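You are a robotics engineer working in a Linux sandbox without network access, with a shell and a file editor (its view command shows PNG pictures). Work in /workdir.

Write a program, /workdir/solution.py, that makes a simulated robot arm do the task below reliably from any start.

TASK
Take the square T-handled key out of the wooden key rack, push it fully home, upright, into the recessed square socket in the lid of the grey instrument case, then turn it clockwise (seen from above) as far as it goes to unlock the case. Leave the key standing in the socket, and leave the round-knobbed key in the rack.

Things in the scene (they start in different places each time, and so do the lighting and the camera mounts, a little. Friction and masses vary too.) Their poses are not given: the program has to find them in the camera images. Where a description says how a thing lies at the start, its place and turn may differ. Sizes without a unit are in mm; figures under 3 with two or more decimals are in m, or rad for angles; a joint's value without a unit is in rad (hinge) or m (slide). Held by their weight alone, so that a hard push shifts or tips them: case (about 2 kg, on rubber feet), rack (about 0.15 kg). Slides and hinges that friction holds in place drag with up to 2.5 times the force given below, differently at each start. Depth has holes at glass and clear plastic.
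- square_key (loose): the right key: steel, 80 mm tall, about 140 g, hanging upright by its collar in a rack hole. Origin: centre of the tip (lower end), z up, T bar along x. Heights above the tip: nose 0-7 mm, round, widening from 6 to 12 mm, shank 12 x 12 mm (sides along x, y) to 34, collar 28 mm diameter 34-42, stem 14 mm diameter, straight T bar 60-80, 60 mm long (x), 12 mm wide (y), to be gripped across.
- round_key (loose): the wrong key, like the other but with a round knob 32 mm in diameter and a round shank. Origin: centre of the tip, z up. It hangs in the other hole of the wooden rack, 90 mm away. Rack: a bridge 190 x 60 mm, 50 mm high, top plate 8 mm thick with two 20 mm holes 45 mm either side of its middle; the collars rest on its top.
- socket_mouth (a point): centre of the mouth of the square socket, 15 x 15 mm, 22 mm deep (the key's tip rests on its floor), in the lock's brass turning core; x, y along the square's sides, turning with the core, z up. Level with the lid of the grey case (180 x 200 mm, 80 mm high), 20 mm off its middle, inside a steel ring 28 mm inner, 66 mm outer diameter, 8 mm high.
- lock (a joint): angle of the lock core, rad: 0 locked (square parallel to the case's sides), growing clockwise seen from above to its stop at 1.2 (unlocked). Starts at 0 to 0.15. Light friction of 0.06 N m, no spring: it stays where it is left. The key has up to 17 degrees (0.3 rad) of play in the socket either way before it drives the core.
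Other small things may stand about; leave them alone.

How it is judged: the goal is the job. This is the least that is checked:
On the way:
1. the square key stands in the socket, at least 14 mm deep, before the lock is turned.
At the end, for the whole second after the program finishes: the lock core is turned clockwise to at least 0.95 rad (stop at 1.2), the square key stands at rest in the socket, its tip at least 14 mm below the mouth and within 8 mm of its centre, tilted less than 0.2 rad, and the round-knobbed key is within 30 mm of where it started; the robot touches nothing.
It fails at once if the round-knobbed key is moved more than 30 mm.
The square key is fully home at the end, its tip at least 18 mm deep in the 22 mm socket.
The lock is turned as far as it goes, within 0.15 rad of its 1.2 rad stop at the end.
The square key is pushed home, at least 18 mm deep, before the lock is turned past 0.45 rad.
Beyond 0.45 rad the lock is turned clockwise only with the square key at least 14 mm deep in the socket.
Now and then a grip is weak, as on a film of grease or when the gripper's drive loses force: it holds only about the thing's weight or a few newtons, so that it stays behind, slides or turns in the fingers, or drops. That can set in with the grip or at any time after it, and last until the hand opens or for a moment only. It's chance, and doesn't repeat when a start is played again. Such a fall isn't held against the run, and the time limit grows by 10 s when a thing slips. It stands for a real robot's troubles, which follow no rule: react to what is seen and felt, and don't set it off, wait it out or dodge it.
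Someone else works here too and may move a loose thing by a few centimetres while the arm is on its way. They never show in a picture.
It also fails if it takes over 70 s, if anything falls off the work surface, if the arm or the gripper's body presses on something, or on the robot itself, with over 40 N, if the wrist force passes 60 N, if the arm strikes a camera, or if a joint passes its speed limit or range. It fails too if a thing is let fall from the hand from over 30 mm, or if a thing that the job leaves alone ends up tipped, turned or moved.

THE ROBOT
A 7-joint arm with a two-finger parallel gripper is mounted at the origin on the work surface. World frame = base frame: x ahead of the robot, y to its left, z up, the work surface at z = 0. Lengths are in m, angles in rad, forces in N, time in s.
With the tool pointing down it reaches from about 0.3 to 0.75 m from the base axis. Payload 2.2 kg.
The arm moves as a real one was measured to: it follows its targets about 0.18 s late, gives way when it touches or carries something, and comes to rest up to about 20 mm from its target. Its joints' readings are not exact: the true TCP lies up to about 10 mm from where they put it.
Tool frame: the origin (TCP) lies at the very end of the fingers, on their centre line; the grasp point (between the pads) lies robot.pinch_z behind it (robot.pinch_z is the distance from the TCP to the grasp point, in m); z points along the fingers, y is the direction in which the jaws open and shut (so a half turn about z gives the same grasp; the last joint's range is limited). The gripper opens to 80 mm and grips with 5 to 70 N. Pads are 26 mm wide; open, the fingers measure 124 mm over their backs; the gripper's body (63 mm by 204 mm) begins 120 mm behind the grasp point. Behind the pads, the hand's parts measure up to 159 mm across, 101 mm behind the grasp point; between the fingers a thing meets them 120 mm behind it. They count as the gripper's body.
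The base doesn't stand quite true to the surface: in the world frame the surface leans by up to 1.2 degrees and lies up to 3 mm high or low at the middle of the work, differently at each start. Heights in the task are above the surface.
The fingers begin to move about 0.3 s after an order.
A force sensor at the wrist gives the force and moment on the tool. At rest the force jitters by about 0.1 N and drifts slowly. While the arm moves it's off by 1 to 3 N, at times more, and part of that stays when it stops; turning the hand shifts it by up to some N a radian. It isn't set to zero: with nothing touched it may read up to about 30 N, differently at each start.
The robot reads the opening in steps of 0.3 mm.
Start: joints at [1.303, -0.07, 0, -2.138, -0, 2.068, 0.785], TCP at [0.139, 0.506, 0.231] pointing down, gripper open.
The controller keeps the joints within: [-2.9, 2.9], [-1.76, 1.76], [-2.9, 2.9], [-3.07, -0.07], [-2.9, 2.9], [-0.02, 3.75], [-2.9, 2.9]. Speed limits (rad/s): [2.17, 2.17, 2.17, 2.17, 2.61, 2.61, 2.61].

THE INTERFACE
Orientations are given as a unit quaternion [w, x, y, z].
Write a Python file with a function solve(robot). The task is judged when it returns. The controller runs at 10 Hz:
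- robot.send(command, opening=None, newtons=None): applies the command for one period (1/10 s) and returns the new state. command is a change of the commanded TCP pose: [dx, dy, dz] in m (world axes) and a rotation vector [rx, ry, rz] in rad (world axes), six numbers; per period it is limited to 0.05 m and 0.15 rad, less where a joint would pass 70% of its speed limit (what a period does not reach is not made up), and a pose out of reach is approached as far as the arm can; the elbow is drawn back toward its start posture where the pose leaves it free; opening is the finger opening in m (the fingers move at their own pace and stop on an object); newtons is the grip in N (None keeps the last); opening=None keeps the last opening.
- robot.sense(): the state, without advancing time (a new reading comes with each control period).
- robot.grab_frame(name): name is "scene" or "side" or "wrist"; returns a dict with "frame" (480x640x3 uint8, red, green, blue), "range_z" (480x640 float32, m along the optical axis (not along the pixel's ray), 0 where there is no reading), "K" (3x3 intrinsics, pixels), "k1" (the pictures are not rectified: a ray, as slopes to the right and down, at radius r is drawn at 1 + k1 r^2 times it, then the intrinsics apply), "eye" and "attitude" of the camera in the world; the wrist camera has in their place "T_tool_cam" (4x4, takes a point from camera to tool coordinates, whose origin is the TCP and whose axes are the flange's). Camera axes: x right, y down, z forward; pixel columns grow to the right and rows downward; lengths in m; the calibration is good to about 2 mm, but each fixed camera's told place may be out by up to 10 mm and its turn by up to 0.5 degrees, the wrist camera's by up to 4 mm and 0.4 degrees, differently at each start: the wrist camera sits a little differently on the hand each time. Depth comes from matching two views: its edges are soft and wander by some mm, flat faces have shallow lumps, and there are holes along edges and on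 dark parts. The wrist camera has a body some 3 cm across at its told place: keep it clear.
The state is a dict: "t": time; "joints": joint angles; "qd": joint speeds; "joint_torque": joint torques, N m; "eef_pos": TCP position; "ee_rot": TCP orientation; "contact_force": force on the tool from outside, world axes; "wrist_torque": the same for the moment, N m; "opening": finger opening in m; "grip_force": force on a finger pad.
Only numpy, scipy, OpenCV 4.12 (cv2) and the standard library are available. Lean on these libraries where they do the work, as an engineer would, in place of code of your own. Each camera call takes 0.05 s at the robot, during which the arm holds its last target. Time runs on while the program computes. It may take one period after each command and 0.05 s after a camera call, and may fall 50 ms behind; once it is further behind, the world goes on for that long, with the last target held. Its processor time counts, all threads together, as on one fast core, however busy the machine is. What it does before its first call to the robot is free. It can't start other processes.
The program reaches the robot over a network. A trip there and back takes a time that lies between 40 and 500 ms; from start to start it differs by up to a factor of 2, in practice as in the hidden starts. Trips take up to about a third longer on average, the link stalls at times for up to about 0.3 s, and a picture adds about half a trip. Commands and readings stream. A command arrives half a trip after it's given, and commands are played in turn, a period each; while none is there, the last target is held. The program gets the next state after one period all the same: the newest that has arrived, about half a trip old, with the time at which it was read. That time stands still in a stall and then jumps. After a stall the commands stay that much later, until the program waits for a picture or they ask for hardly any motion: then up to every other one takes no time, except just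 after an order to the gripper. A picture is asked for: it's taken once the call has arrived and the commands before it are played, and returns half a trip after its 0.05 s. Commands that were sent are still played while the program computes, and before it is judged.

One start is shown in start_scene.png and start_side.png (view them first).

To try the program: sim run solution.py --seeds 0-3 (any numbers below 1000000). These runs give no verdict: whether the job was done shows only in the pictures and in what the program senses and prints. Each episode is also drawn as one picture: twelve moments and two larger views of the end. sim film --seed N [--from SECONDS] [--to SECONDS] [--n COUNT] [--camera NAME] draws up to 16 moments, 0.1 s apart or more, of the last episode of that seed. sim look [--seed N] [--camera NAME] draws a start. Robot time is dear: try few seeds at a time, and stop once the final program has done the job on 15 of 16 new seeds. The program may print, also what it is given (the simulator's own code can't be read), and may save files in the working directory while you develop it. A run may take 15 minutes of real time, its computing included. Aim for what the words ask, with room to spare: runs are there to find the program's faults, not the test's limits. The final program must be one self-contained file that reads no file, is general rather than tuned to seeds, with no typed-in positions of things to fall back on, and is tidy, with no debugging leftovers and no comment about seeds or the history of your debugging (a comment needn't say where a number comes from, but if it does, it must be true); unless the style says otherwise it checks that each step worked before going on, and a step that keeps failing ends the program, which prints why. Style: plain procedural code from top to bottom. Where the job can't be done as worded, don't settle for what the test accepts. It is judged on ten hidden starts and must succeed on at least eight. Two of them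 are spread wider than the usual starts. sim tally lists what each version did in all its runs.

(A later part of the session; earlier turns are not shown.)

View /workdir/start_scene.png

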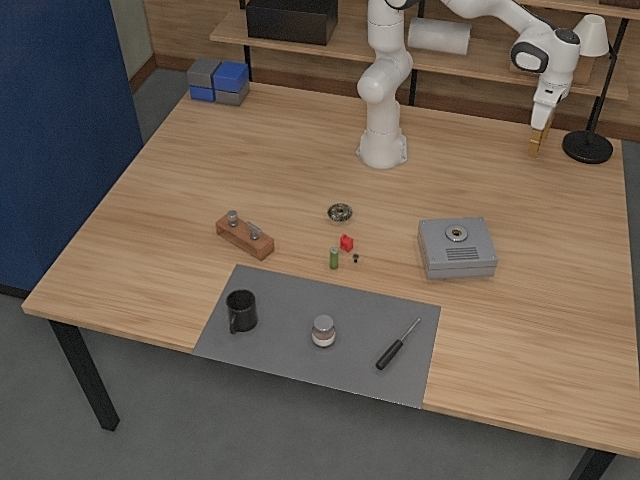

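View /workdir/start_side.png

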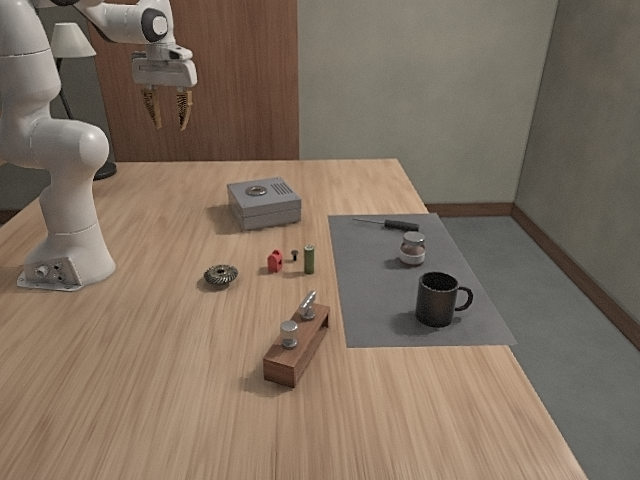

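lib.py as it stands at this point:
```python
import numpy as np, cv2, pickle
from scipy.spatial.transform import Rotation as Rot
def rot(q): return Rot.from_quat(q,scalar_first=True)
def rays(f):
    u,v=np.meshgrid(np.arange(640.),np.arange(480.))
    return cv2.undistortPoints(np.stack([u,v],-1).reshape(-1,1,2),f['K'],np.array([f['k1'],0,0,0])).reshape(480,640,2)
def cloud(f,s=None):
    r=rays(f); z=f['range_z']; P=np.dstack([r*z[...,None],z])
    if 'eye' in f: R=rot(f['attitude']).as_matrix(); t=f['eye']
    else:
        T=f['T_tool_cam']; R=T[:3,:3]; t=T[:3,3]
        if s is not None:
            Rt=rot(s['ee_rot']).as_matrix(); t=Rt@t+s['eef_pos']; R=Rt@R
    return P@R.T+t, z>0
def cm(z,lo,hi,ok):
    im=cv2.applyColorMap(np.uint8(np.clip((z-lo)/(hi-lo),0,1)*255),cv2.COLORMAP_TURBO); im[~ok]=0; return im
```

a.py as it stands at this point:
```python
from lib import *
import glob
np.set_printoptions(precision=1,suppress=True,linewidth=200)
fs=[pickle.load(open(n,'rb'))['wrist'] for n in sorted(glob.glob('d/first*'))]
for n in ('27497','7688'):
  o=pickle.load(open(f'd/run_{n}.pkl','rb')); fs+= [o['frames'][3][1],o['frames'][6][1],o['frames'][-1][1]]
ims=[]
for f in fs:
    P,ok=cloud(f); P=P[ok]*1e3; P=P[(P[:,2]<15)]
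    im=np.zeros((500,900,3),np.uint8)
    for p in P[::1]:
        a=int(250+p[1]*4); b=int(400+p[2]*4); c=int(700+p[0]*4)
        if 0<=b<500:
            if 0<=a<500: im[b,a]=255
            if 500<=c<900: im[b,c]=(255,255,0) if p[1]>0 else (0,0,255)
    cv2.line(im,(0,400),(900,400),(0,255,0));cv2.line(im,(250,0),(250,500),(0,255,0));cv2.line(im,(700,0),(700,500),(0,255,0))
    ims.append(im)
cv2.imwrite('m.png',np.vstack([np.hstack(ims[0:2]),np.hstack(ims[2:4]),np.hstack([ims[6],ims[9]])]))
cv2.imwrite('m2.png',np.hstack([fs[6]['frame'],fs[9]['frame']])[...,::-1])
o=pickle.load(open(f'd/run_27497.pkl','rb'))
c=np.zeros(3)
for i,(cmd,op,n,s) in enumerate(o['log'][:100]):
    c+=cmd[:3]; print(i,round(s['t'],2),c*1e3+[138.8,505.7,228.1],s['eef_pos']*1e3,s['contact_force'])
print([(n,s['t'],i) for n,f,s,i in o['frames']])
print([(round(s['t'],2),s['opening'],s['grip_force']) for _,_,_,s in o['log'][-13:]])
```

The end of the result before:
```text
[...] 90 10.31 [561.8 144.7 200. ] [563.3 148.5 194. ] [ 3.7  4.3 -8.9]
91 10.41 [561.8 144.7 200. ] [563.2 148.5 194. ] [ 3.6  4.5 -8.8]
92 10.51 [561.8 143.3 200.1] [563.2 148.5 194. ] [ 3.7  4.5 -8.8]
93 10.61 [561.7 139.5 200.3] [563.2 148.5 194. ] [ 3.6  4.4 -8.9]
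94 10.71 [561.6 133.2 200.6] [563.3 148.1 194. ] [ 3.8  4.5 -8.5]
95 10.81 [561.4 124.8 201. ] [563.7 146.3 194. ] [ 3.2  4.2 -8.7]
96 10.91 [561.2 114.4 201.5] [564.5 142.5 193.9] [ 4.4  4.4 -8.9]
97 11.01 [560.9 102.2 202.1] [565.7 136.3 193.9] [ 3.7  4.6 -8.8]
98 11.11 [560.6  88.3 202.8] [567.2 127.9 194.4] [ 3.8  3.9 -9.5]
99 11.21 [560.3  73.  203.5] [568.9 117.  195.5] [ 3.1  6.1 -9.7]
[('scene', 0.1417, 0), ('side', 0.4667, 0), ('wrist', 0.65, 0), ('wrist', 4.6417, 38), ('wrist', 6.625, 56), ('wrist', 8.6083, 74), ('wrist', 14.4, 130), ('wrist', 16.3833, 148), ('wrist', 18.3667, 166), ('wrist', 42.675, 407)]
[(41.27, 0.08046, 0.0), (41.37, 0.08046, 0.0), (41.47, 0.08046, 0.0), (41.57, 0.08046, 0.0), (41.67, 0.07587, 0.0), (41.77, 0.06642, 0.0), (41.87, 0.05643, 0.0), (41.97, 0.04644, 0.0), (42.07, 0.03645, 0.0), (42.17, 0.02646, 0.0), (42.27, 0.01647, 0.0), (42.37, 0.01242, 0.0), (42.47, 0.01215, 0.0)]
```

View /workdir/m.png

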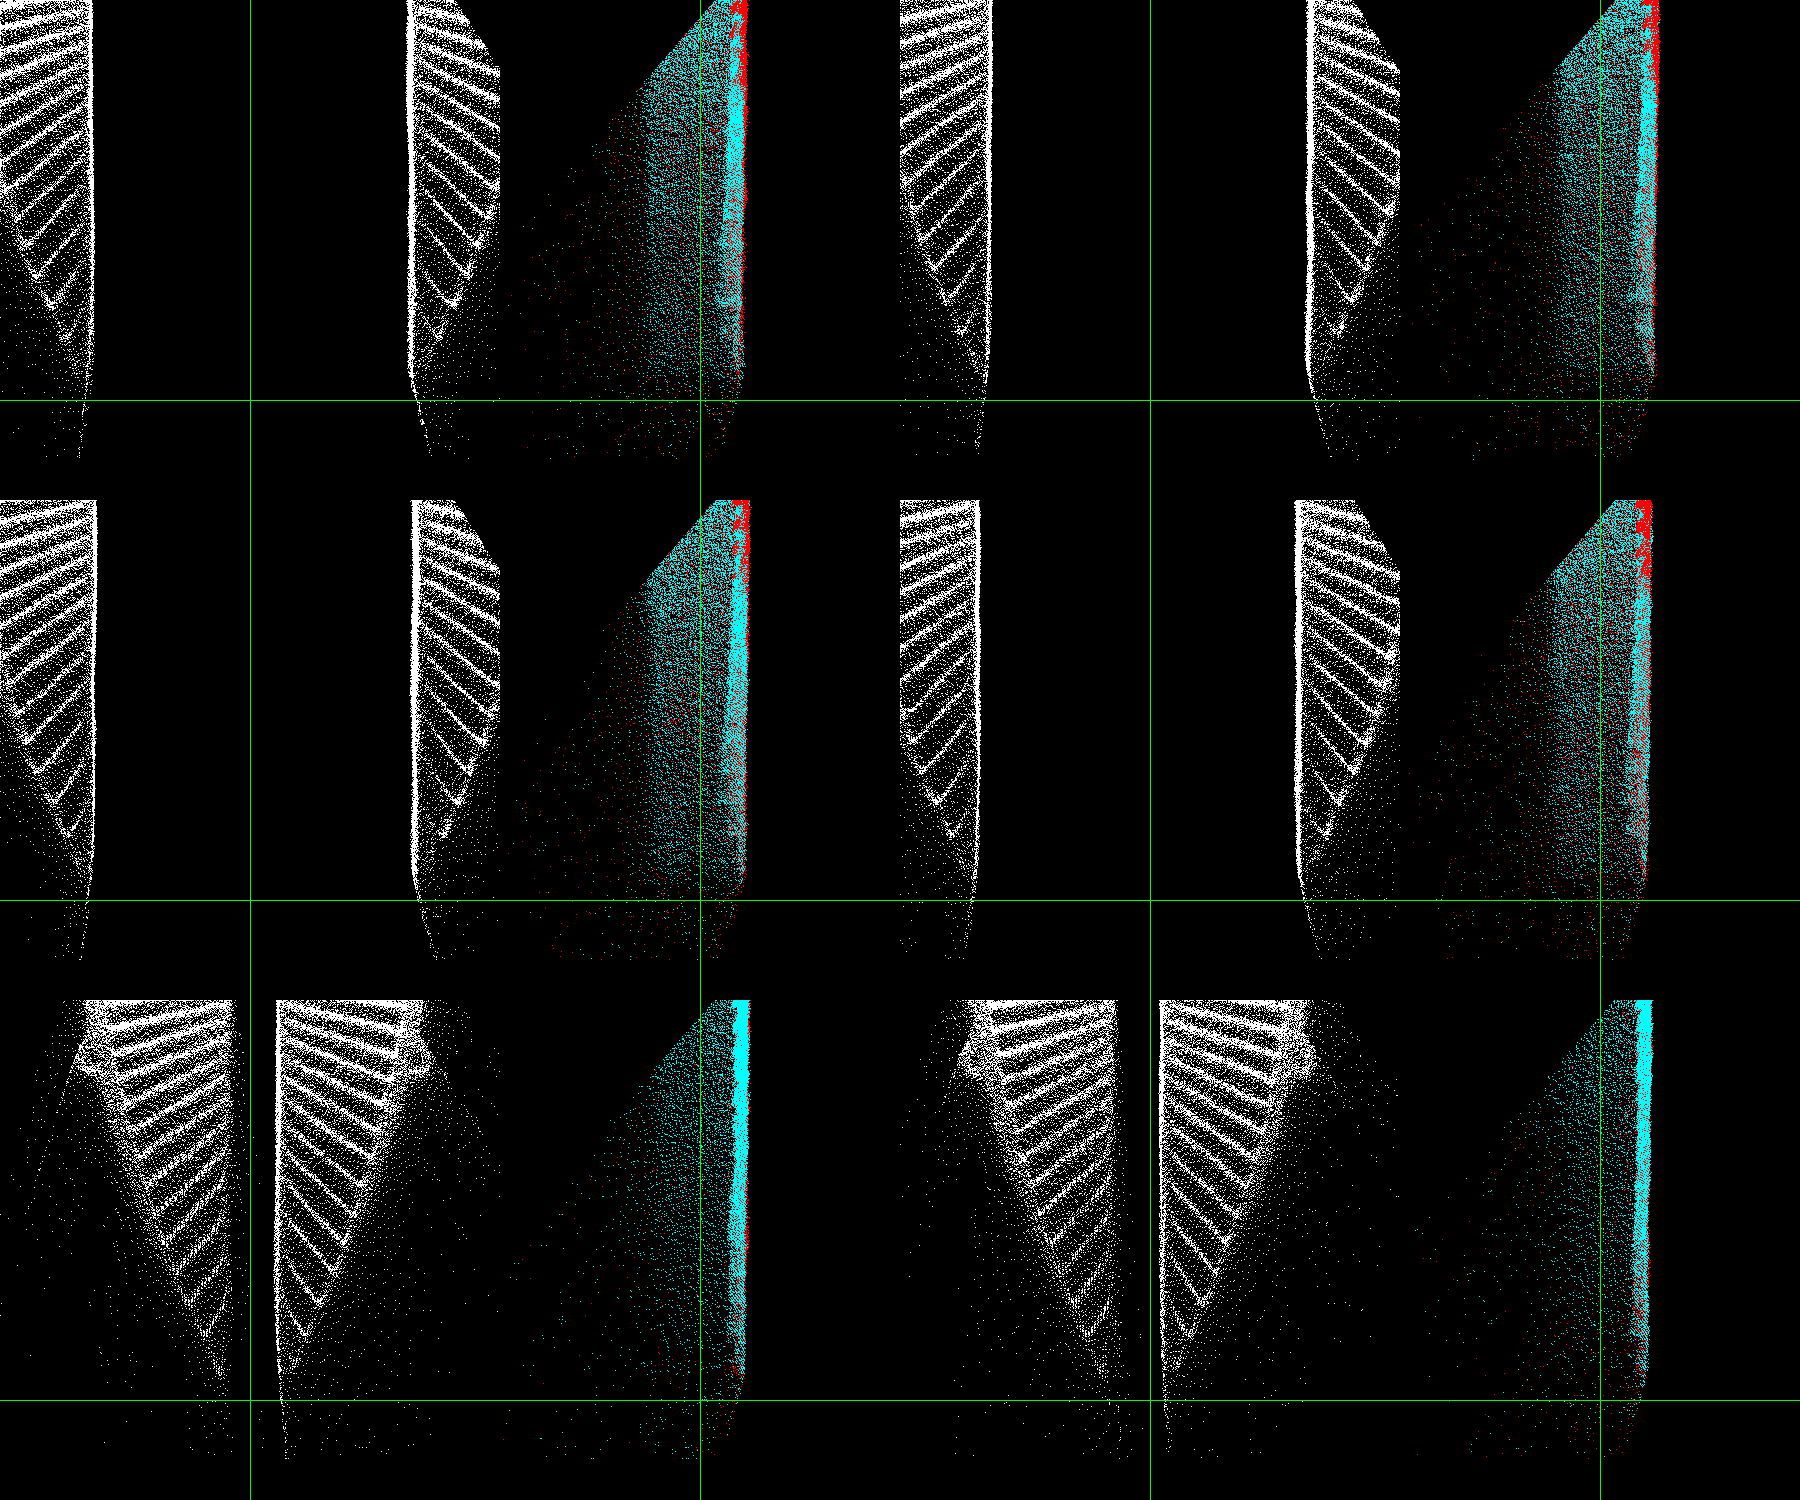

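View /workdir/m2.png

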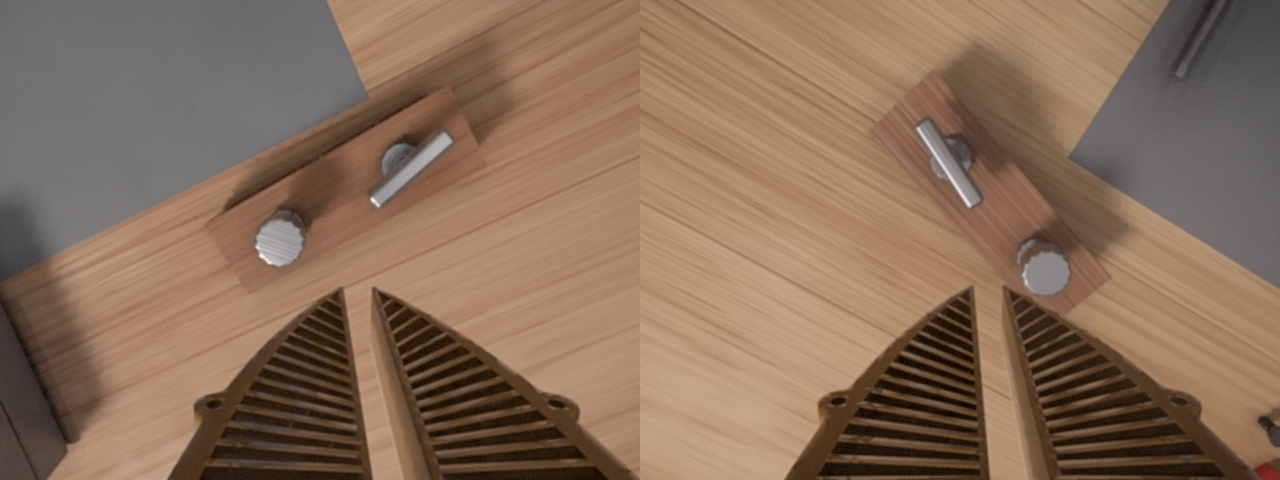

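```bash
cd /workdir; cat > a.py <<'E'
from lib import *
import glob
fs=[pickle.load(open(n,'rb'))['wrist'] for n in sorted(glob.glob('d/first*'))]
for n in ('27497','7688'):
  o=pickle.load(open(f'd/run_{n}.pkl','rb')); fs+= [o['frames'][2][1],o['frames'][3][1],o['frames'][6][1]]
for f in fs:
    P,ok=cloud(f); P=P[ok]*1e3; P=P[(P[:,2]<-20)&(P[:,2]>-60)&(P[:,0]>-15)]
    r=[]
    for sg in(-1,1):
        Q=P[P[:,1]*sg>0]; F=Q[Q[:,0]<5]; F=F[abs(F[:,1])<48]
        inner=np.median(F[:,1]); front=np.percentile(Q[:,0],90)
        T=Q[Q[:,0]>front-4]; w=abs(T[:,1]-inner)
        r+=[inner,front,np.percentile(T[:,2]+w/0.42,97)]
    print(np.round(r,1))
E
python3 a.py
```

```text
[-39.4  10.5  11.   40.4  10.   11.3]
[-40.2  13.5   8.5  39.9  13.1  11.2]
[-39.2  11.2  10.6  41.1  10.9  13. ]
[-43.   11.7   9.6  37.3  11.7  10.3]
[-39.1  11.1   9.1  41.1  10.8  12.3]
[-39.1  11.2  10.4  41.1  10.8  12.8]
[-39.1  11.1  10.4  41.1  10.9  12.6]
[-43.   11.6   9.9  37.1  11.6  10.8]
[-43.1  11.7   9.8  37.3  11.6  10.9]
[-43.2  11.6   9.6  37.2  11.6  10.5]
```

```bash
cd /workdir; cat > solution.py <<'E'
"""Take the square key from its rack, push it home in the case's socket and unlock the case."""
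from types import SimpleNamespace

import cv2
import numpy as np
from scipy.optimize import least_squares
from scipy.spatial.transform import Rotation

# The things (m, rad).
CASE_SIZE, CASE_HEIGHT = (0.180, 0.200), 0.080
RACK_SIZE, RACK_HEIGHT = (0.190, 0.060), 0.050
RING_RADIUS, RING_HEIGHT = 0.033, 0.008
SOCKET_DEPTH = 0.022
KEY_HEIGHT, COLLAR_HEIGHT = 0.080, 0.034
BAR_LENGTH, BAR_WIDTH = 0.060, 0.012
LOCK_STOP, LOCK_START_MAX, KEY_PLAY = 1.2, 0.15, 0.3

# The way of working (m, rad, N, N m).
GRIP_DEPTH = 0.029
GRIP_FORCE = 60.0
OPENING = 0.045
TRAVEL_HEIGHT = 0.205
PUSH_FORCE = 9.0
STOP_TORQUE = 0.5
GAIN = 0.18
CELL = 0.005
UP = np.array([0.0, 0.0, 1.0])


class StepFailed(Exception):
    """A step did not do what it should; the message says why."""


# ---------------------------------------------------------------- geometry

def wrap(angle, period, middle=0.0):
    """The angle, shifted by whole periods to lie nearest to middle."""
    return middle + (angle - middle + period / 2) % period - period / 2


def heading(vector):
    return np.arctan2(vector[1], vector[0])


def pointing_down(yaw, normal=UP):
    """Tool orientation with the fingers pointing against normal and the tool's x axis at yaw."""
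    lean = Rotation.from_rotvec(np.cross(UP, normal))
    return lean * Rotation.from_euler("xz", [np.pi, yaw])


def fit_plane(points, level, tolerances):
    """Coefficients of z = a x + b y + c through the points that lie near z = level."""
    design = np.c_[points[:, :2], np.ones(len(points))]
    plane = np.array([0.0, 0.0, level])
    for tolerance in tolerances:
        near = np.abs(points[:, 2] - design @ plane) < tolerance
        if near.sum() < 100:
            raise StepFailed("no flat face where one was expected")
        plane = np.linalg.lstsq(design[near], points[near, 2], rcond=None)[0]
    return plane


def height_above(plane, points):
    return points[..., 2] - points[..., 0] * plane[0] - points[..., 1] * plane[1] - plane[2]


def plane_normal(plane):
    normal = np.array([-plane[0], -plane[1], 1.0])
    return normal / np.linalg.norm(normal)


# ---------------------------------------------------------------- moving

def tcp(arm):
    """Measured position and orientation of the tool."""
    return arm.state["eef_pos"], Rotation.from_quat(arm.state["ee_rot"], scalar_first=True)


def step(arm, shift=(0, 0, 0), turn=(0, 0, 0), opening=None):
    """One control period."""
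    last_time = arm.state["t"]
    arm.state = arm.robot.send(np.r_[shift, turn], opening=opening, newtons=GRIP_FORCE)
    arm.fresh = arm.state["t"] > last_time


def wait(arm, periods):
    for _ in range(periods):
        step(arm)


def rest(arm):
    """Wait until the arm has caught up with its commands and stands still."""
    wait(arm, 3)
    for _ in range(12):
        step(arm)
        if arm.fresh and np.abs(arm.state["qd"]).max() < 0.015:
            return


def travel(arm, goal, orientation, speed=0.28):
    """Smooth move of the aimed-at pose, swinging around the base, then rest."""
    start = arm.position
    ends = np.array([[np.hypot(*p[:2]), heading(p), p[2]] for p in (start, goal)])
    turn = (orientation * arm.orientation.inv()).as_rotvec()
    middle = heading(start + goal) + 0.8
    yaws = [wrap(heading(r.apply([1, 0, 0])), 2 * np.pi, middle) for r in (arm.orientation, orientation)]
    spin = yaws[1] - yaws[0]
    lean = (orientation * (Rotation.from_rotvec(spin * UP) * arm.orientation).inv()).as_rotvec()
    distance = np.linalg.norm(goal - start)
    seconds = max(distance / speed, 2.4 * np.sqrt(distance), (abs(spin) + np.linalg.norm(lean)) / 0.8,
                  abs(spin - ends[1, 1] + ends[0, 1]) / 0.95, 0.2)
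    first = arm.orientation
    for u in np.linspace(0, 1, int(np.ceil(seconds * 10)) + 1)[1:]:
        share = u * u * (3 - 2 * u)
        radius, azimuth, z = ends[0] + share * (ends[1] - ends[0])
        position = np.array([radius * np.cos(azimuth), radius * np.sin(azimuth), z])
        attitude = Rotation.from_rotvec(share * lean) * Rotation.from_rotvec(share * spin * UP) * first
        step(arm, position - arm.position, (attitude * arm.orientation.inv()).as_rotvec())
        arm.position, arm.orientation = position, attitude
    rest(arm)


def track(arm, advance=0.0, point=(0, 0, 0), hold_height=False, gain=GAIN):
    """One period of moving along the tool's axis while feedback keeps a tool point on that line.

    Returns how far that point is from its aim: across the line, and along it.
    """
    position, orientation = tcp(arm)
    axis = arm.orientation.apply(UP)
    error = arm.position + arm.orientation.apply(point) - position - orientation.apply(point)
    along = error @ axis
    across = error - along * axis
    gain = gain * arm.fresh
    turn = gain * (arm.orientation * orientation.inv()).as_rotvec()
    shift = gain * (error if hold_height else across) - np.cross(turn, orientation.apply(point))
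    arm.position = arm.position + advance * axis
    step(arm, shift + advance * axis, turn)
    return np.linalg.norm(across), along


def settle(arm, tolerance, point=(0, 0, 0), periods=15):
    """Work off the error that the joints' friction leaves."""
    good = 0
    for _ in range(periods):
        across, along = track(arm, 0.0, point, hold_height=True)
        good = good + 1 if across < tolerance and abs(along) < 1.5 * tolerance else 0
        if good == 2:
            return


def mean_wrench(arm, periods=3):
    readings = []
    for _ in range(periods):
        step(arm)
        readings.append(np.r_[arm.state["contact_force"], arm.state["wrist_torque"]])
    return np.mean(readings, axis=0)


def set_fingers(arm, opening):
    """Order the fingers and wait until they have stopped."""
    step(arm, opening=opening)
    wait(arm, 5)
    for _ in range(20):
        before = arm.state["opening"]
        step(arm)
        if arm.fresh and abs(arm.state["opening"] - before) < 0.0004:
            return


# ---------------------------------------------------------------- seeing

def camera_points(arm, name, shot):
    """Each pixel's point in camera axes; NaN where there is no depth."""
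    if name not in arm.rays:
        rows, columns = np.indices(shot["range_z"].shape, dtype=np.float32)
        pixels = np.dstack([columns, rows]).reshape(-1, 1, 2)
        slopes = cv2.undistortPoints(pixels, shot["K"], np.array([shot["k1"], 0, 0, 0]))
        arm.rays[name] = np.dstack([slopes.reshape(*rows.shape, 2), np.ones_like(rows)])
    return arm.rays[name] * np.where(shot["range_z"] > 0, shot["range_z"], np.nan)[..., None]


def transform(points, matrix, offset):
    return cv2.transform(points, np.c_[matrix, offset])


def look(arm):
    """A wrist picture, with its points in tool axes and in world axes."""
    shot = arm.robot.grab_frame("wrist")
    arm.state = arm.robot.sense()
    return view_of(arm, shot)


def view_of(arm, shot):
    position, orientation = tcp(arm)
    mount, eye = shot["T_tool_cam"][:3, :3], shot["T_tool_cam"][:3, 3] - arm.camera_error
    tool = transform(camera_points(arm, "wrist", shot), mount, eye)
    return SimpleNamespace(shot=shot, tool=tool, world=transform(tool, orientation.as_matrix(), position),
                           eye=position + orientation.apply(eye),
                           axes=orientation.as_matrix() @ mount)


def calibrate_wrist_camera(arm):
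    """Find the camera's sideways mounting error from the inner faces of the open fingers."""
    x, y, z = look(arm).tool.reshape(-1, 3).T
    faces = (z > -0.06) & (z < -0.02) & (x > -0.015) & (x < 0.005) & (np.abs(y) < 0.048)
    left, right = y[faces & (y < 0)], y[faces & (y > 0)]
    if min(len(left), len(right)) > 100:
        arm.camera_error = np.array([0.0, (np.median(left) + np.median(right)) / 2, 0.0])


def match_rectangle(occupied, size):
    """Best fit of a free-standing rectangle to a top view: score, cell, yaw of its first side."""
    x, y = (np.indices((71, 71)) - 35) * CELL
    best = (-1.0, None, None)
    for yaw in np.arange(0, np.pi, np.pi / 36):
        outside = np.maximum(np.abs(x * np.cos(yaw) + y * np.sin(yaw)) - size[0] / 2,
                             np.abs(y * np.cos(yaw) - x * np.sin(yaw)) - size[1] / 2)
        body, rim = outside < 0, (outside > CELL) & (outside < 5 * CELL)
        scores = cv2.filter2D(occupied, -1, body / body.sum() - rim / rim.sum())
        _, score, _, (column, row) = cv2.minMaxLoc(scores)
        if score > best[0]:
            best = (score, np.array([row, column]), yaw)
    return best


def survey(arm, name):
    """Rough places of the case and the rack from a fixed camera."""
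    shot = arm.robot.grab_frame(name)
    attitude = Rotation.from_quat(shot["attitude"], scalar_first=True).as_matrix()
    points = transform(camera_points(arm, name, shot), attitude, shot["eye"]).reshape(-1, 3)
    corner, shape = np.array([0.1, -0.7]), (160, 280)
    inside = np.all((points[:, :2] > corner) & (points[:, :2] < corner + np.multiply(shape, CELL) - 1e-6), axis=1)
    points = points[inside]
    heights = height_above(fit_plane(points[::7], 0.0, (0.04, 0.02, 0.01)), points)
    cells = ((points[:, :2] - corner) / CELL).astype(int)
    found, taken = [], np.zeros(shape, np.uint8)
    for label, size, low, high in (("case", CASE_SIZE, 0.066, 0.1), ("rack", RACK_SIZE, 0.036, 0.11)):
        occupied = np.zeros(shape, np.float32)
        occupied[tuple(cells[(heights > low) & (heights < high)].T)] = 1
        occupied = cv2.morphologyEx(occupied, cv2.MORPH_CLOSE, np.ones((3, 3))) * (taken == 0)
        score, cell, yaw = match_rectangle(occupied, size)
        if score < 0.5:
            raise StepFailed(f"the {name} camera does not show the {label}")
        found.append(SimpleNamespace(centre=corner + (cell + 0.5) * CELL, yaw=yaw))
        outline = cv2.boxPoints((cell[::-1].tolist(), np.add(size, 0.03) / CELL, 90 - np.degrees(yaw)))
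        cv2.fillConvexPoly(taken, outline.astype(np.int32), 1)
        print(label, score, found[-1])
    return found


def blobs(mask, least):
    """Masks of the connected parts of a mask that have at least so many pixels."""
    count, labels, stats, _ = cv2.connectedComponentsWithStats(mask.astype(np.uint8))
    return [labels == i for i in range(1, count) if stats[i, cv2.CC_STAT_AREA] >= least]


def find_bar(view, plane, height):
    """The T bar whose top is about height above the plane: centre of its top, and its yaw."""
    heights = height_above(plane, view.world)
    for blob in blobs(np.abs(heights - height) < 0.008, 300):
        top = np.percentile(heights[blob], 60)
        points = view.world[blob & (heights > top - 0.003)]
        middle, axes = cv2.PCACompute(points[:, :2], None)
        local = (points[:, :2] - middle) @ axes.T
        low, high = np.percentile(local, [2, 98], axis=0)
        length, width = high - low
        if abs(length - BAR_LENGTH) < 0.012 and width < BAR_WIDTH + 0.005:
            xy = middle[0] + (low + high) / 2 @ axes
            print("bar", xy, top, length, width, heading(axes[0]))
            return np.r_[xy, plane @ np.r_[xy, 1] + top], heading(axes[0])
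    raise StepFailed("the square key's bar is not where it should be")


def find_lid(view, near):
    """Plane of the case's lid around the place near."""
    points = view.world[::3, ::3].reshape(-1, 3)
    points = points[(np.linalg.norm(points[:, :2] - near[:2], axis=1) < 0.11)
                    & (np.abs(points[:, 2] - CASE_HEIGHT) < 0.025)]
    if len(points) < 500:
        raise StepFailed("the case's lid is not in view")
    return fit_plane(points, np.median(points[:, 2]), (0.005, 0.003, 0.002))


def find_socket(view, lid):
    """Centre of the socket's mouth, from the outer edge of the ring around it."""
    heights = height_above(lid, view.world)
    rings = blobs(np.abs(heights - RING_HEIGHT) < 0.003, 1500)
    if not rings:
        raise StepFailed("the lock's ring is not in view")
    ring = max(rings, key=np.sum)
    beside_lid = cv2.dilate((np.abs(heights) < 0.002).astype(np.uint8), np.ones((7, 7))) > 0
    below_top = cv2.dilate((heights < RING_HEIGHT - 0.003).astype(np.uint8), np.ones((3, 3))) > 0
    edge = view.world[ring & beside_lid & below_top][:, :2].astype(float)
    centre = view.world[ring][:, :2].mean(axis=0).astype(float)
    for tolerance in (0.012, 0.004):
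        rim = edge[np.abs(np.linalg.norm(edge - centre, axis=1) - RING_RADIUS) < tolerance]
        if len(rim) < 100:
            raise StepFailed("too little of the lock's ring is in view")
        fit = least_squares(lambda c: np.linalg.norm(rim - c[:2], axis=1) - c[2],
                            np.r_[centre, RING_RADIUS], loss="soft_l1", f_scale=0.0005)
        centre = fit.x[:2]
    print("ring", fit.x, len(rim), lid)
    if abs(fit.x[2] - RING_RADIUS) > 0.003:
        raise StepFailed("the lock's ring has the wrong size")
    return np.r_[centre, lid @ np.r_[centre, 1]]


def find_case_yaw(view, lid, mouth):
    """Direction of the case's sides (to within a quarter turn) from the lid's outline."""
    heights = height_above(lid, view.world)
    on_lid = (np.abs(heights) < 0.004) & (np.linalg.norm(view.world - mouth, axis=2) < 0.16)
    beside_drop = cv2.dilate((heights < -0.03).astype(np.uint8), np.ones((13, 13))) > 0
    edge = view.world[on_lid & beside_drop][::3, :2] - mouth[:2]
    edge = edge[np.linalg.norm(edge, axis=1) > 0.06]
    if len(edge) < 100:
        raise StepFailed("the lid's edges are not in view")
    yaws = np.arange(0, np.pi, np.pi / 360)
    votes = np.array([np.sum(np.bincount(((edge @ [np.cos(a), np.sin(a)] + 0.2) / 0.001).astype(int)) ** 2.0)
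                      for a in yaws])
    return yaws[np.argmax(votes[:180] + votes[180:])]


def find_socket_yaw(view, mouth, case_yaw):
    """Direction of the socket's sides, from the four dark corners of its mouth."""
    angles, radii = np.meshgrid(np.linspace(0, 2 * np.pi, 120, endpoint=False), np.linspace(0.007, 0.0105, 8))
    points = mouth + np.stack([radii * np.cos(angles), radii * np.sin(angles), 0 * radii], axis=-1)
    pixels, _ = cv2.projectPoints((points.reshape(-1, 3) - view.eye) @ view.axes, np.zeros(3), np.zeros(3),
                                  view.shot["K"], np.array([view.shot["k1"], 0, 0, 0]))
    red = cv2.remap(view.shot["frame"][..., 0], pixels.astype(np.float32), None, cv2.INTER_LINEAR).ravel()
    yaw = np.angle(np.sum(np.log(red + 10.0) * np.exp(4j * angles.ravel()))) / 4
    lock = wrap(case_yaw - yaw, np.pi / 2)
    print("case yaw", case_yaw, "lock", lock)
    return case_yaw - np.clip(lock, 0, LOCK_START_MAX)


# ---------------------------------------------------------------- the job

def grip_yaw(bar_yaw, place):
    return wrap(bar_yaw, np.pi, heading(place) + 0.8)


def pick_from_rack(arm, rack):
    yaw = grip_yaw(rack.yaw, rack.centre)
    orientation = pointing_down(yaw)
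    step(arm, opening=0.08)
    travel(arm, np.r_[rack.centre, TRAVEL_HEIGHT] - orientation.apply([0.025, 0, 0]), orientation)
    view = look(arm)
    surface = fit_plane(view.world[::5, ::5].reshape(-1, 3), 0.0, (0.025, 0.01, 0.004))
    normal = plane_normal(surface)
    top_height = RACK_HEIGHT + KEY_HEIGHT - COLLAR_HEIGHT
    top, bar_yaw = find_bar(view, surface, top_height)
    step(arm, opening=OPENING)
    travel(arm, top + 0.02 * normal, pointing_down(wrap(bar_yaw, np.pi, yaw), normal))
    view = look(arm)
    surface = fit_plane(view.world[::5, ::5].reshape(-1, 3), 0.0, (0.025, 0.01, 0.004))
    top, bar_yaw = find_bar(view, surface, top_height)
    goal, orientation = top + 0.02 * normal, pointing_down(wrap(bar_yaw, np.pi, yaw), normal)
    step(arm, goal - arm.position, (orientation * arm.orientation.inv()).as_rotvec())
    arm.position, arm.orientation = goal, orientation
    for _ in range(14):
        track(arm, (0.02 + GRIP_DEPTH) / 14)
    for _ in range(3):
        track(arm)
    settle(arm, 0.001)
    rest(arm)
    look(arm)
    position, orientation = tcp(arm)
    tip = orientation.inv().apply(top - KEY_HEIGHT * normal - position)
    print("t", arm.state["t"], "tip", tip, "up", orientation.inv().apply(normal))
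    tip[1] = 0
    set_fingers(arm, 0.0)
    print("closed", arm.state["t"], arm.state["opening"], arm.state["grip_force"])
    look(arm)
    for advance in [-0.003] * 14:
        track(arm, advance, tip)
    travel(arm, np.r_[arm.position[:2], TRAVEL_HEIGHT], arm.orientation)
    look(arm)
    return tip


def insert(arm, case, tip):
    yaw = wrap(case.yaw, np.pi / 2, heading(case.centre) + 0.8)
    orientation = pointing_down(yaw)
    travel(arm, np.r_[case.centre, TRAVEL_HEIGHT] - orientation.apply([0.06, 0, 0]), orientation)
    view = look(arm)
    lid = find_lid(view, case.centre)
    normal = plane_normal(lid)
    mouth = find_socket(view, lid)
    case_yaw = wrap(find_case_yaw(view, lid, mouth), np.pi / 2, yaw)
    orientation = pointing_down(find_socket_yaw(view, mouth, case_yaw), normal)
    travel(arm, mouth + 0.022 * normal - orientation.apply(tip), orientation)
    view = look(arm)
    lid = find_lid(view, mouth)
    mouth = find_socket(view, lid)
    goal = mouth + 0.022 * normal - orientation.apply(tip)
    step(arm, goal - arm.position)
    arm.position = goal
    zero = arm.state["contact_force"]
    for k in range(60):
        position, orientation = tcp(arm)
        error = position + orientation.apply(tip) - mouth
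        force = arm.state["contact_force"] - zero
        print(round(arm.state["t"], 1), np.round(error * 1e3, 1), force.round(1), np.round((orientation * arm.orientation.inv()).as_rotvec() * 1e3))
        if force[2] > PUSH_FORCE or -error[2] > 0.028:
            break
        track(arm, 0.0015, tip, gain=GAIN if error[2] > -0.002 else 0.0)
    rest(arm)
    look(arm)
    return mouth, lid, case_yaw, zero


def solve(robot):
    state = robot.sense()
    arm = SimpleNamespace(robot=robot, state=state, fresh=True, rays={}, camera_error=np.zeros(3))
    arm.position, arm.orientation = tcp(arm)
    calibrate_wrist_camera(arm)
    case, rack = survey(arm, "scene")
    tip = pick_from_rack(arm, rack)
    mouth, lid, case_yaw, zero = insert(arm, case, tip)
    wrench = mean_wrench(arm)
    axis = arm.orientation.apply(UP)
    for k in range(60):
        position, orientation = tcp(arm)
        turned = case_yaw - wrap(heading(orientation.apply([1, 0, 0])), 2 * np.pi, case_yaw)
        torque = arm.state["wrist_torque"][2] - wrench[5]
        print(round(arm.state["t"], 1), round(turned, 3), round(torque, 3), (arm.state["contact_force"] - zero).round(1), np.round((position + orientation.apply(tip) - mouth) * 1e3, 1), arm.state["opening"], round(arm.state["grip_force"]))
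        if torque > STOP_TORQUE or turned > 1.7:
            break
        turn = axis * (0.06 if turned < 1.05 else 0.02)
        arm.orientation = Rotation.from_rotvec(turn) * arm.orientation
        step(arm, turn=turn)
    for k in range(12):
        step(arm, turn=-axis * 0.02 * (k > 4))
        position, orientation = tcp(arm)
        print(round(case_yaw - wrap(heading(orientation.apply([1, 0, 0])), 2 * np.pi, case_yaw), 3), arm.state["wrist_torque"][2] - wrench[5])
    look(arm)
    set_fingers(arm, OPENING)
    look(arm)
    for _ in range(16):
        track(arm, -0.005)
    rest(arm)
    view = look(arm)
    lid = find_lid(view, mouth)
    top, yaw = find_bar(view, lid, KEY_HEIGHT - SOCKET_DEPTH)
    print(top - find_socket(view, lid), wrap(case_yaw - yaw, np.pi, 1.5))
E
cat > go.sh <<'E'
cat solution.py rec.py > dev.py; sim run dev.py --seeds $1
E
sh go.sh 0-1
```

```text
seed 0: stopped at 9.42 s: the program stopped with an error, or used up its computing time (9.42 s, 0.99 s of it while the program computed)
  peaks (forces smoothed over 0.04 s; joint_speed as a share of its limit): {'wrist_N': 6.1, 'joint_speed': 0.59}
  printed:
    Traceback (most recent call last):
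      File "/workdir/dev.py", line 460, in solve
        try: _solve(r)
             ~~~~~~^^^
      File "/workdir/dev.py", line 418, in solve
        tip = pick_from_rack(arm, rack)
      File "/workdir/dev.py", line 356, in pick_from_rack
        top, bar_yaw = find_bar(view, surface, top_height)
                       ~~~~~~~~^^^^^^^^^^^^^^^^^^^^^^^^^^^
      File "/workdir/dev.py", line 271, in find_bar
        raise StepFailed("the square key's bar is not where it should be")
    program.StepFailed: the square key's bar is not where it should be
    tag 27497
    case 0.9444072842597961 namespace(centre=array([0.5625, 0.1475]), yaw=np.float64(2.8797932657906435))
    rack 0.8799285292625427 namespace(centre=array([ 0.5625, -0.2625]), yaw=np.float64(1.658062789394613))
    bar [ 0.75526104 -0.29990015] 0.08925430707624134 0.04924950838088989 0.008821446225047111 1.7577968
seed 1: ran (36.45 s, 1.02 s of it while the program computed)
  peaks (forces smoothed over 0.04 s; joint_speed as a share of its limit): {'wrist_N': 10.3, 'joint_speed': 0.26}
  printed:
    tag 7688
    case 0.918887734413147 namespace(centre=array([ 0.5375, -0.2675]), yaw=np.float64(0.3490658503988659))
    rack 0.8818601369857788 namespace(centre=array([0.5725, 0.3475]), yaw=np.float64(1.2217304763960306))
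    bar [0.59628717 0.38116508] 0.09547711476860447 0.052018356695771206 0.009265272505581379 1.1168264
    bar [0.59567738 0.38426   ] 0.09556898169924852 0.054882108643651006 0.009529974497854709 1.1352229
    t 10.975 tip [-0.00254699 -0.00166074  0.04982302] up [ 1.14281482e-03  8.46441758e-04 -9.99998989e-01]
    closed 11.875 0.00999 59.99579004943371
    ring [ 0.51516206 -0.28445821  0.03175252] 449 [-0.02309842 -0.02593855  0.09004631]
    case yaw 0.36651914291880927 lock 0.0007660822833044367
    ring [ 0.51684651 -0.28271549  0.03182208] 404 [-0.02037378 -0.02590224  0.08935856]
    21.4 [-10.7  -0.7  19.3] [0. 0. 0.] [11. 11. -0.]
    21.5 [-10.6  -0.6  19.4] [-0.3 -0.1 -0.1] [11. 11. -0.]
    21.6 [-9.9  0.1 19.7] [-0.3 -0.4 -0.3] [11. 11. -1.]
    21.7 [-8.9  1.3 19.8] [-0.1 -0.4  0.8] [10. 10. -1.]
    21.8 [-8.   2.5 19.8] [-0.1  0.2  0.6] [ 9. 10. -0.]
    21.9 [-6.5  3.  19.3] [-0.4 -0.1 -0.1] [ 7.  8. -0.]
    22.0 [-4.9  3.  18.2] [-0.2  0.1 -0. ] [ 5.  6. -0.]
    22.1 [-3.6  2.7 16.4] [ 0.2  0.3 -0.3] [ 4.  5. -0.]
    22.2 [-2.5  2.3 14.5] [0.4 0.1 0. ] [ 2.  3. -0.]
    22.3 [-1.6  1.7 12.7] [ 0.1  0.1 -0. ] [ 1.  2. -0.]
    22.4 [-0.9  1.2 11.1] [ 0.2 -0.1  0. ] [ 0.  2. -0.]
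    22.5 [-0.4  0.8  9.6] [-0.1 -0.1  0.4] [-0.  1. -0.]
    22.6 [0.  0.4 8.2] [-0.3  0.1  0.3] [-1.  0. -0.]
    22.7 [0.4 0.  6.8] [ 0.2 -0.3  0.2] [-1.  0. -0.]
    22.8 [ 0.7 -0.3  5.5] [0.2 0.2 0.3] [-1. -0. -0.]
    22.9 [ 0.9 -0.5  4.1] [0.1 0.4 0.4] [-1. -0. -0.]
    23.0 [ 1.1 -0.7  2.7] [-0.1  0.2  0.1] [-1.  0. -0.]
    23.1 [ 1.4 -0.9  1.4] [-0.4  0.2 -0.4] [-1.  0. -0.]
    23.2 [ 1.6 -1.1  0. ] [0.2 0.  0.1] [-1.  0. -0.]
    23.3 [ 1.8 -1.2 -1.3] [-0.4  0.2  0.2] [-1.  0. -0.]
    23.4 [ 2.  -1.4 -2.6] [-0.1  0.4  0. ] [-1.  0. -0.]
    23.5 [ 2.2 -1.5 -3.9] [ 0.1  0.1 -0.2] [-0.  1. -0.]
    23.6 [ 2.4 -1.7 -5.2] [-0.2 -0.1  0.2] [-0.  1. -0.]
    23.7 [ 2.4 -1.6 -6.4] [-0.7  0.5  0.5] [ 0.  1. -0.]
    23.8 [ 2.5 -1.1 -7.3] [-0.   0.4  0.8] [ 1.  2. -0.]
    23.9 [ 2.6 -1.1 -7.6] [-0.8  0.8  2.6] [ 1.  2. -0.]
    24.0 [ 2.6 -1.1 -7.6] [-0.8  1.1  2.7] [ 1.  2. -1.]
    24.1 [ 2.6 -1.1 -7.7] [-1.1  1.   3.7] [ 1.  2. -1.]
    24.2 [ 2.6 -1.1 -7.8] [-1.3  1.3  4.4] [ 1.  2. -1.]
    24.3 [ 2.7 -1.2 -7.9] [-1.4  1.4  5.2] [ 1.  1. -1.]
    24.4 [ 2.7 -1.2 -7.9] [-1.7  1.5  5.9] [ 1.  1. -1.]
    24.5 [ 2.8 -1.2 -8. ] [-1.9  1.8  6.8] [ 1.  1. -1.]
    24.6 [ 2.7 -1.2 -8.2] [-2.3  2.   7.5] [ 1.  1. -2.]
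    24.7 [ 2.8 -1.3 -8.3] [-2.2  2.1  8.7] [ 0.  1. -2.]
    24.8 [ 2.8 -1.3 -8.4] [-2.5  2.3  9.5] [ 0.  1. -2.]
    25.7 0.003 0.0 [-2.9  2.4 11.2] [ 2.9 -1.3 -8.6] 0.00999 60
    25.8 0.003 -0.0 [-2.8  2.5 11.3] [ 2.9 -1.3 -8.6] 0.00999 60
    25.9 0.008 0.026 [-2.6  2.7 10.9] [ 2.9 -1.3 -8.6] 0.00999 60
    26.0 0.042 0.025 [-1.3  2.   1.6] [  2.2  -0.9 -10.9] 0.00999 60
    26.1 0.091 0.03 [1.4 2.1 0.6] [  1.9  -0.6 -18.6] 0.00999 60
    26.2 0.147 0.059 [-3.6  3.6  5. ] [  2.2  -0.6 -22.9] 0.00999 60
    26.3 0.203 0.081 [-4.5  3.2  8. ] [  2.1  -0.2 -22.9] 0.00999 60
    26.4 0.262 0.075 [-5.4  3.4  7.9] [  1.8  -0.  -22.9] 0.00999 60
    26.5 0.321 0.071 [-5.   3.9  7.5] [  1.4   0.2 -22.9] 0.00999 60
    26.6 0.381 0.07 [-4.9  3.8  7.7] [  1.1   0.3 -22.9] 0.00999 60
    26.7 0.44 0.117 [-5.   3.3  8.4] [  0.9   0.4 -22.9] 0.00999 60
    26.8 0.499 0.137 [-4.6  3.2  7.5] [  0.8   0.5 -22.8] 0.00999 60
    26.9 0.557 0.142 [-4.4  3.6  6.8] [  0.8   0.5 -22.8] 0.00999 60
    27.0 0.617 0.14 [-3.7  3.6  5.8] [  0.7   0.5 -22.7] 0.00999 60
    27.1 0.676 0.148 [-3.7  3.   4.8] [  0.7   0.6 -22.7] 0.00999 60
    27.2 0.735 0.147 [-3.6  3.1  4.1] [  0.6   0.6 -22.7] 0.00999 60
    27.3 0.795 0.149 [-3.6  2.9  4.2] [  0.6   0.6 -22.7] 0.00999 60
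    27.4 0.854 0.16 [-3.   3.5  4.8] [  0.6   0.7 -22.7] 0.00999 60
    27.5 0.914 0.157 [-3.   3.2  4.2] [  0.5   0.7 -22.7] 0.00999 60
    27.6 0.973 0.16 [-2.7  3.6  4.2] [  0.5   0.7 -22.7] 0.00999 60
    27.7 1.032 0.165 [-2.1  2.8  4.9] [  0.5   0.8 -22.7] 0.00999 60
    27.8 1.092 0.168 [-2.8  3.2  4.4] [  0.5   0.8 -22.7] 0.00999 60
    27.9 1.151 0.175 [-2.3  2.9  4.2] [  0.4   0.8 -22.7] 0.00999 60
    28.0 1.207 0.159 [-1.8  3.   3.9] [  0.4   0.9 -22.7] 0.00999 60
    28.1 1.244 0.168 [-1.5  3.3  4.3] [  0.5   0.9 -22.7] 0.00999 60
    28.2 1.27 0.17 [-2.3  3.5  4.5] [  0.5   0.9 -22.7] 0.00999 60
    28.3 1.293 0.178 [-1.9  2.6  4.8] [  0.5   0.9 -22.7] 0.00999 60
    28.4 1.314 0.178 [-2.   2.6  4.9] [  0.5   1.  -22.7] 0.00999 60
    28.5 1.334 0.184 [-1.8  3.   5.1] [  0.5   1.  -22.7] 0.00999 60
    28.6 1.354 0.189 [-2.   2.6  5.1] [  0.5   1.  -22.7] 0.00999 60
    28.7 1.374 0.188 [-2.1  2.9  4.7] [  0.5   1.1 -22.7] 0.00999 60
    28.8 1.394 0.19 [-1.5  2.9  5.2] [  0.5   1.1 -22.7] 0.00999 60
    28.9 1.414 0.196 [-1.8  2.3  5.2] [  0.5   1.1 -22.7] 0.00999 60
    29.0 1.434 0.201 [-2.1  2.6  4.6] [  0.6   1.1 -22.7] 0.00999 60
    29.1 1.454 0.205 [-1.9  2.1  4.1] [  0.6   1.2 -22.7] 0.00999 60
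    29.2 1.474 0.205 [-2.4  2.6  4.4] [  0.6   1.2 -22.7] 0.00999 60
    29.3 1.494 0.199 [-2.2  2.4  4. ] [  0.6   1.2 -22.7] 0.00999 60
    29.4 1.514 0.205 [-2.1  2.8  4.3] [  0.6   1.2 -22.7] 0.00999 60
    29.5 1.534 0.207 [-2.1  2.6  4.2] [  0.6   1.2 -22.7] 0.00999 60
    29.6 1.554 0.209 [-1.2  2.6  3.9] [  0.6   1.2 -22.7] 0.00999 60
    29.7 1.574 0.213 [-1.5  2.9  3.8] [  0.6   1.2 -22.7] 0.00999 60
    29.8 1.594 0.204 [-2.2  3.   4. ] [  0.6   1.2 -22.7] 0.00999 60
    29.9 1.614 0.208 [-1.4  3.   4.1] [  0.6   1.2 -22.7] 0.00999 60
    30.0 1.634 0.231 [-1.4  3.2  4. ] [  0.6   1.2 -22.7] 0.00999 60
    30.1 1.653 0.271 [-1.4  3.1  4.1] [  0.6   1.2 -22.7] 0.00999 60
    30.2 1.671 0.303 [-1.9  3.6  4. ] [  0.6   1.2 -22.7] 0.00999 60
    30.3 1.69 0.31 [-1.6  3.3  4.4] [  0.6   1.2 -22.7] 0.00999 60
    30.4 1.709 0.347 [-1.4  3.7  4.3] [  0.6   1.2 -22.7] 0.00999 60
    1.728 0.3721290393810548
    1.746 0.3842838152073156
    1.754 0.33782930176429077
    1.759 0.34216201129237606
    1.76 0.3509360603711749
    1.761 0.3561851797121158
    1.761 0.3588955480182581
    1.762 0.37041805750278023
    1.761 0.36063524888622966
    1.752 0.2989994801468955
    1.738 0.21770341643251617
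    1.723 0.13271198152592562
    bar [ 0.52003475 -0.28288574] 0.05746868892141094 0.05434517327696085 0.009098297748714686 1.8177642
    ring [ 0.51758867 -0.28263964  0.03178754] 427 [-0.01771077 -0.02396849  0.08879798]
    [ 0.00244608 -0.00024611  0.05743127] 1.6903476334913297
seed 0 drawn, picture: /workdir/pics/film_8_0.png
seed 1 drawn, picture: /workdir/pics/film_8_1.png
2 run
```

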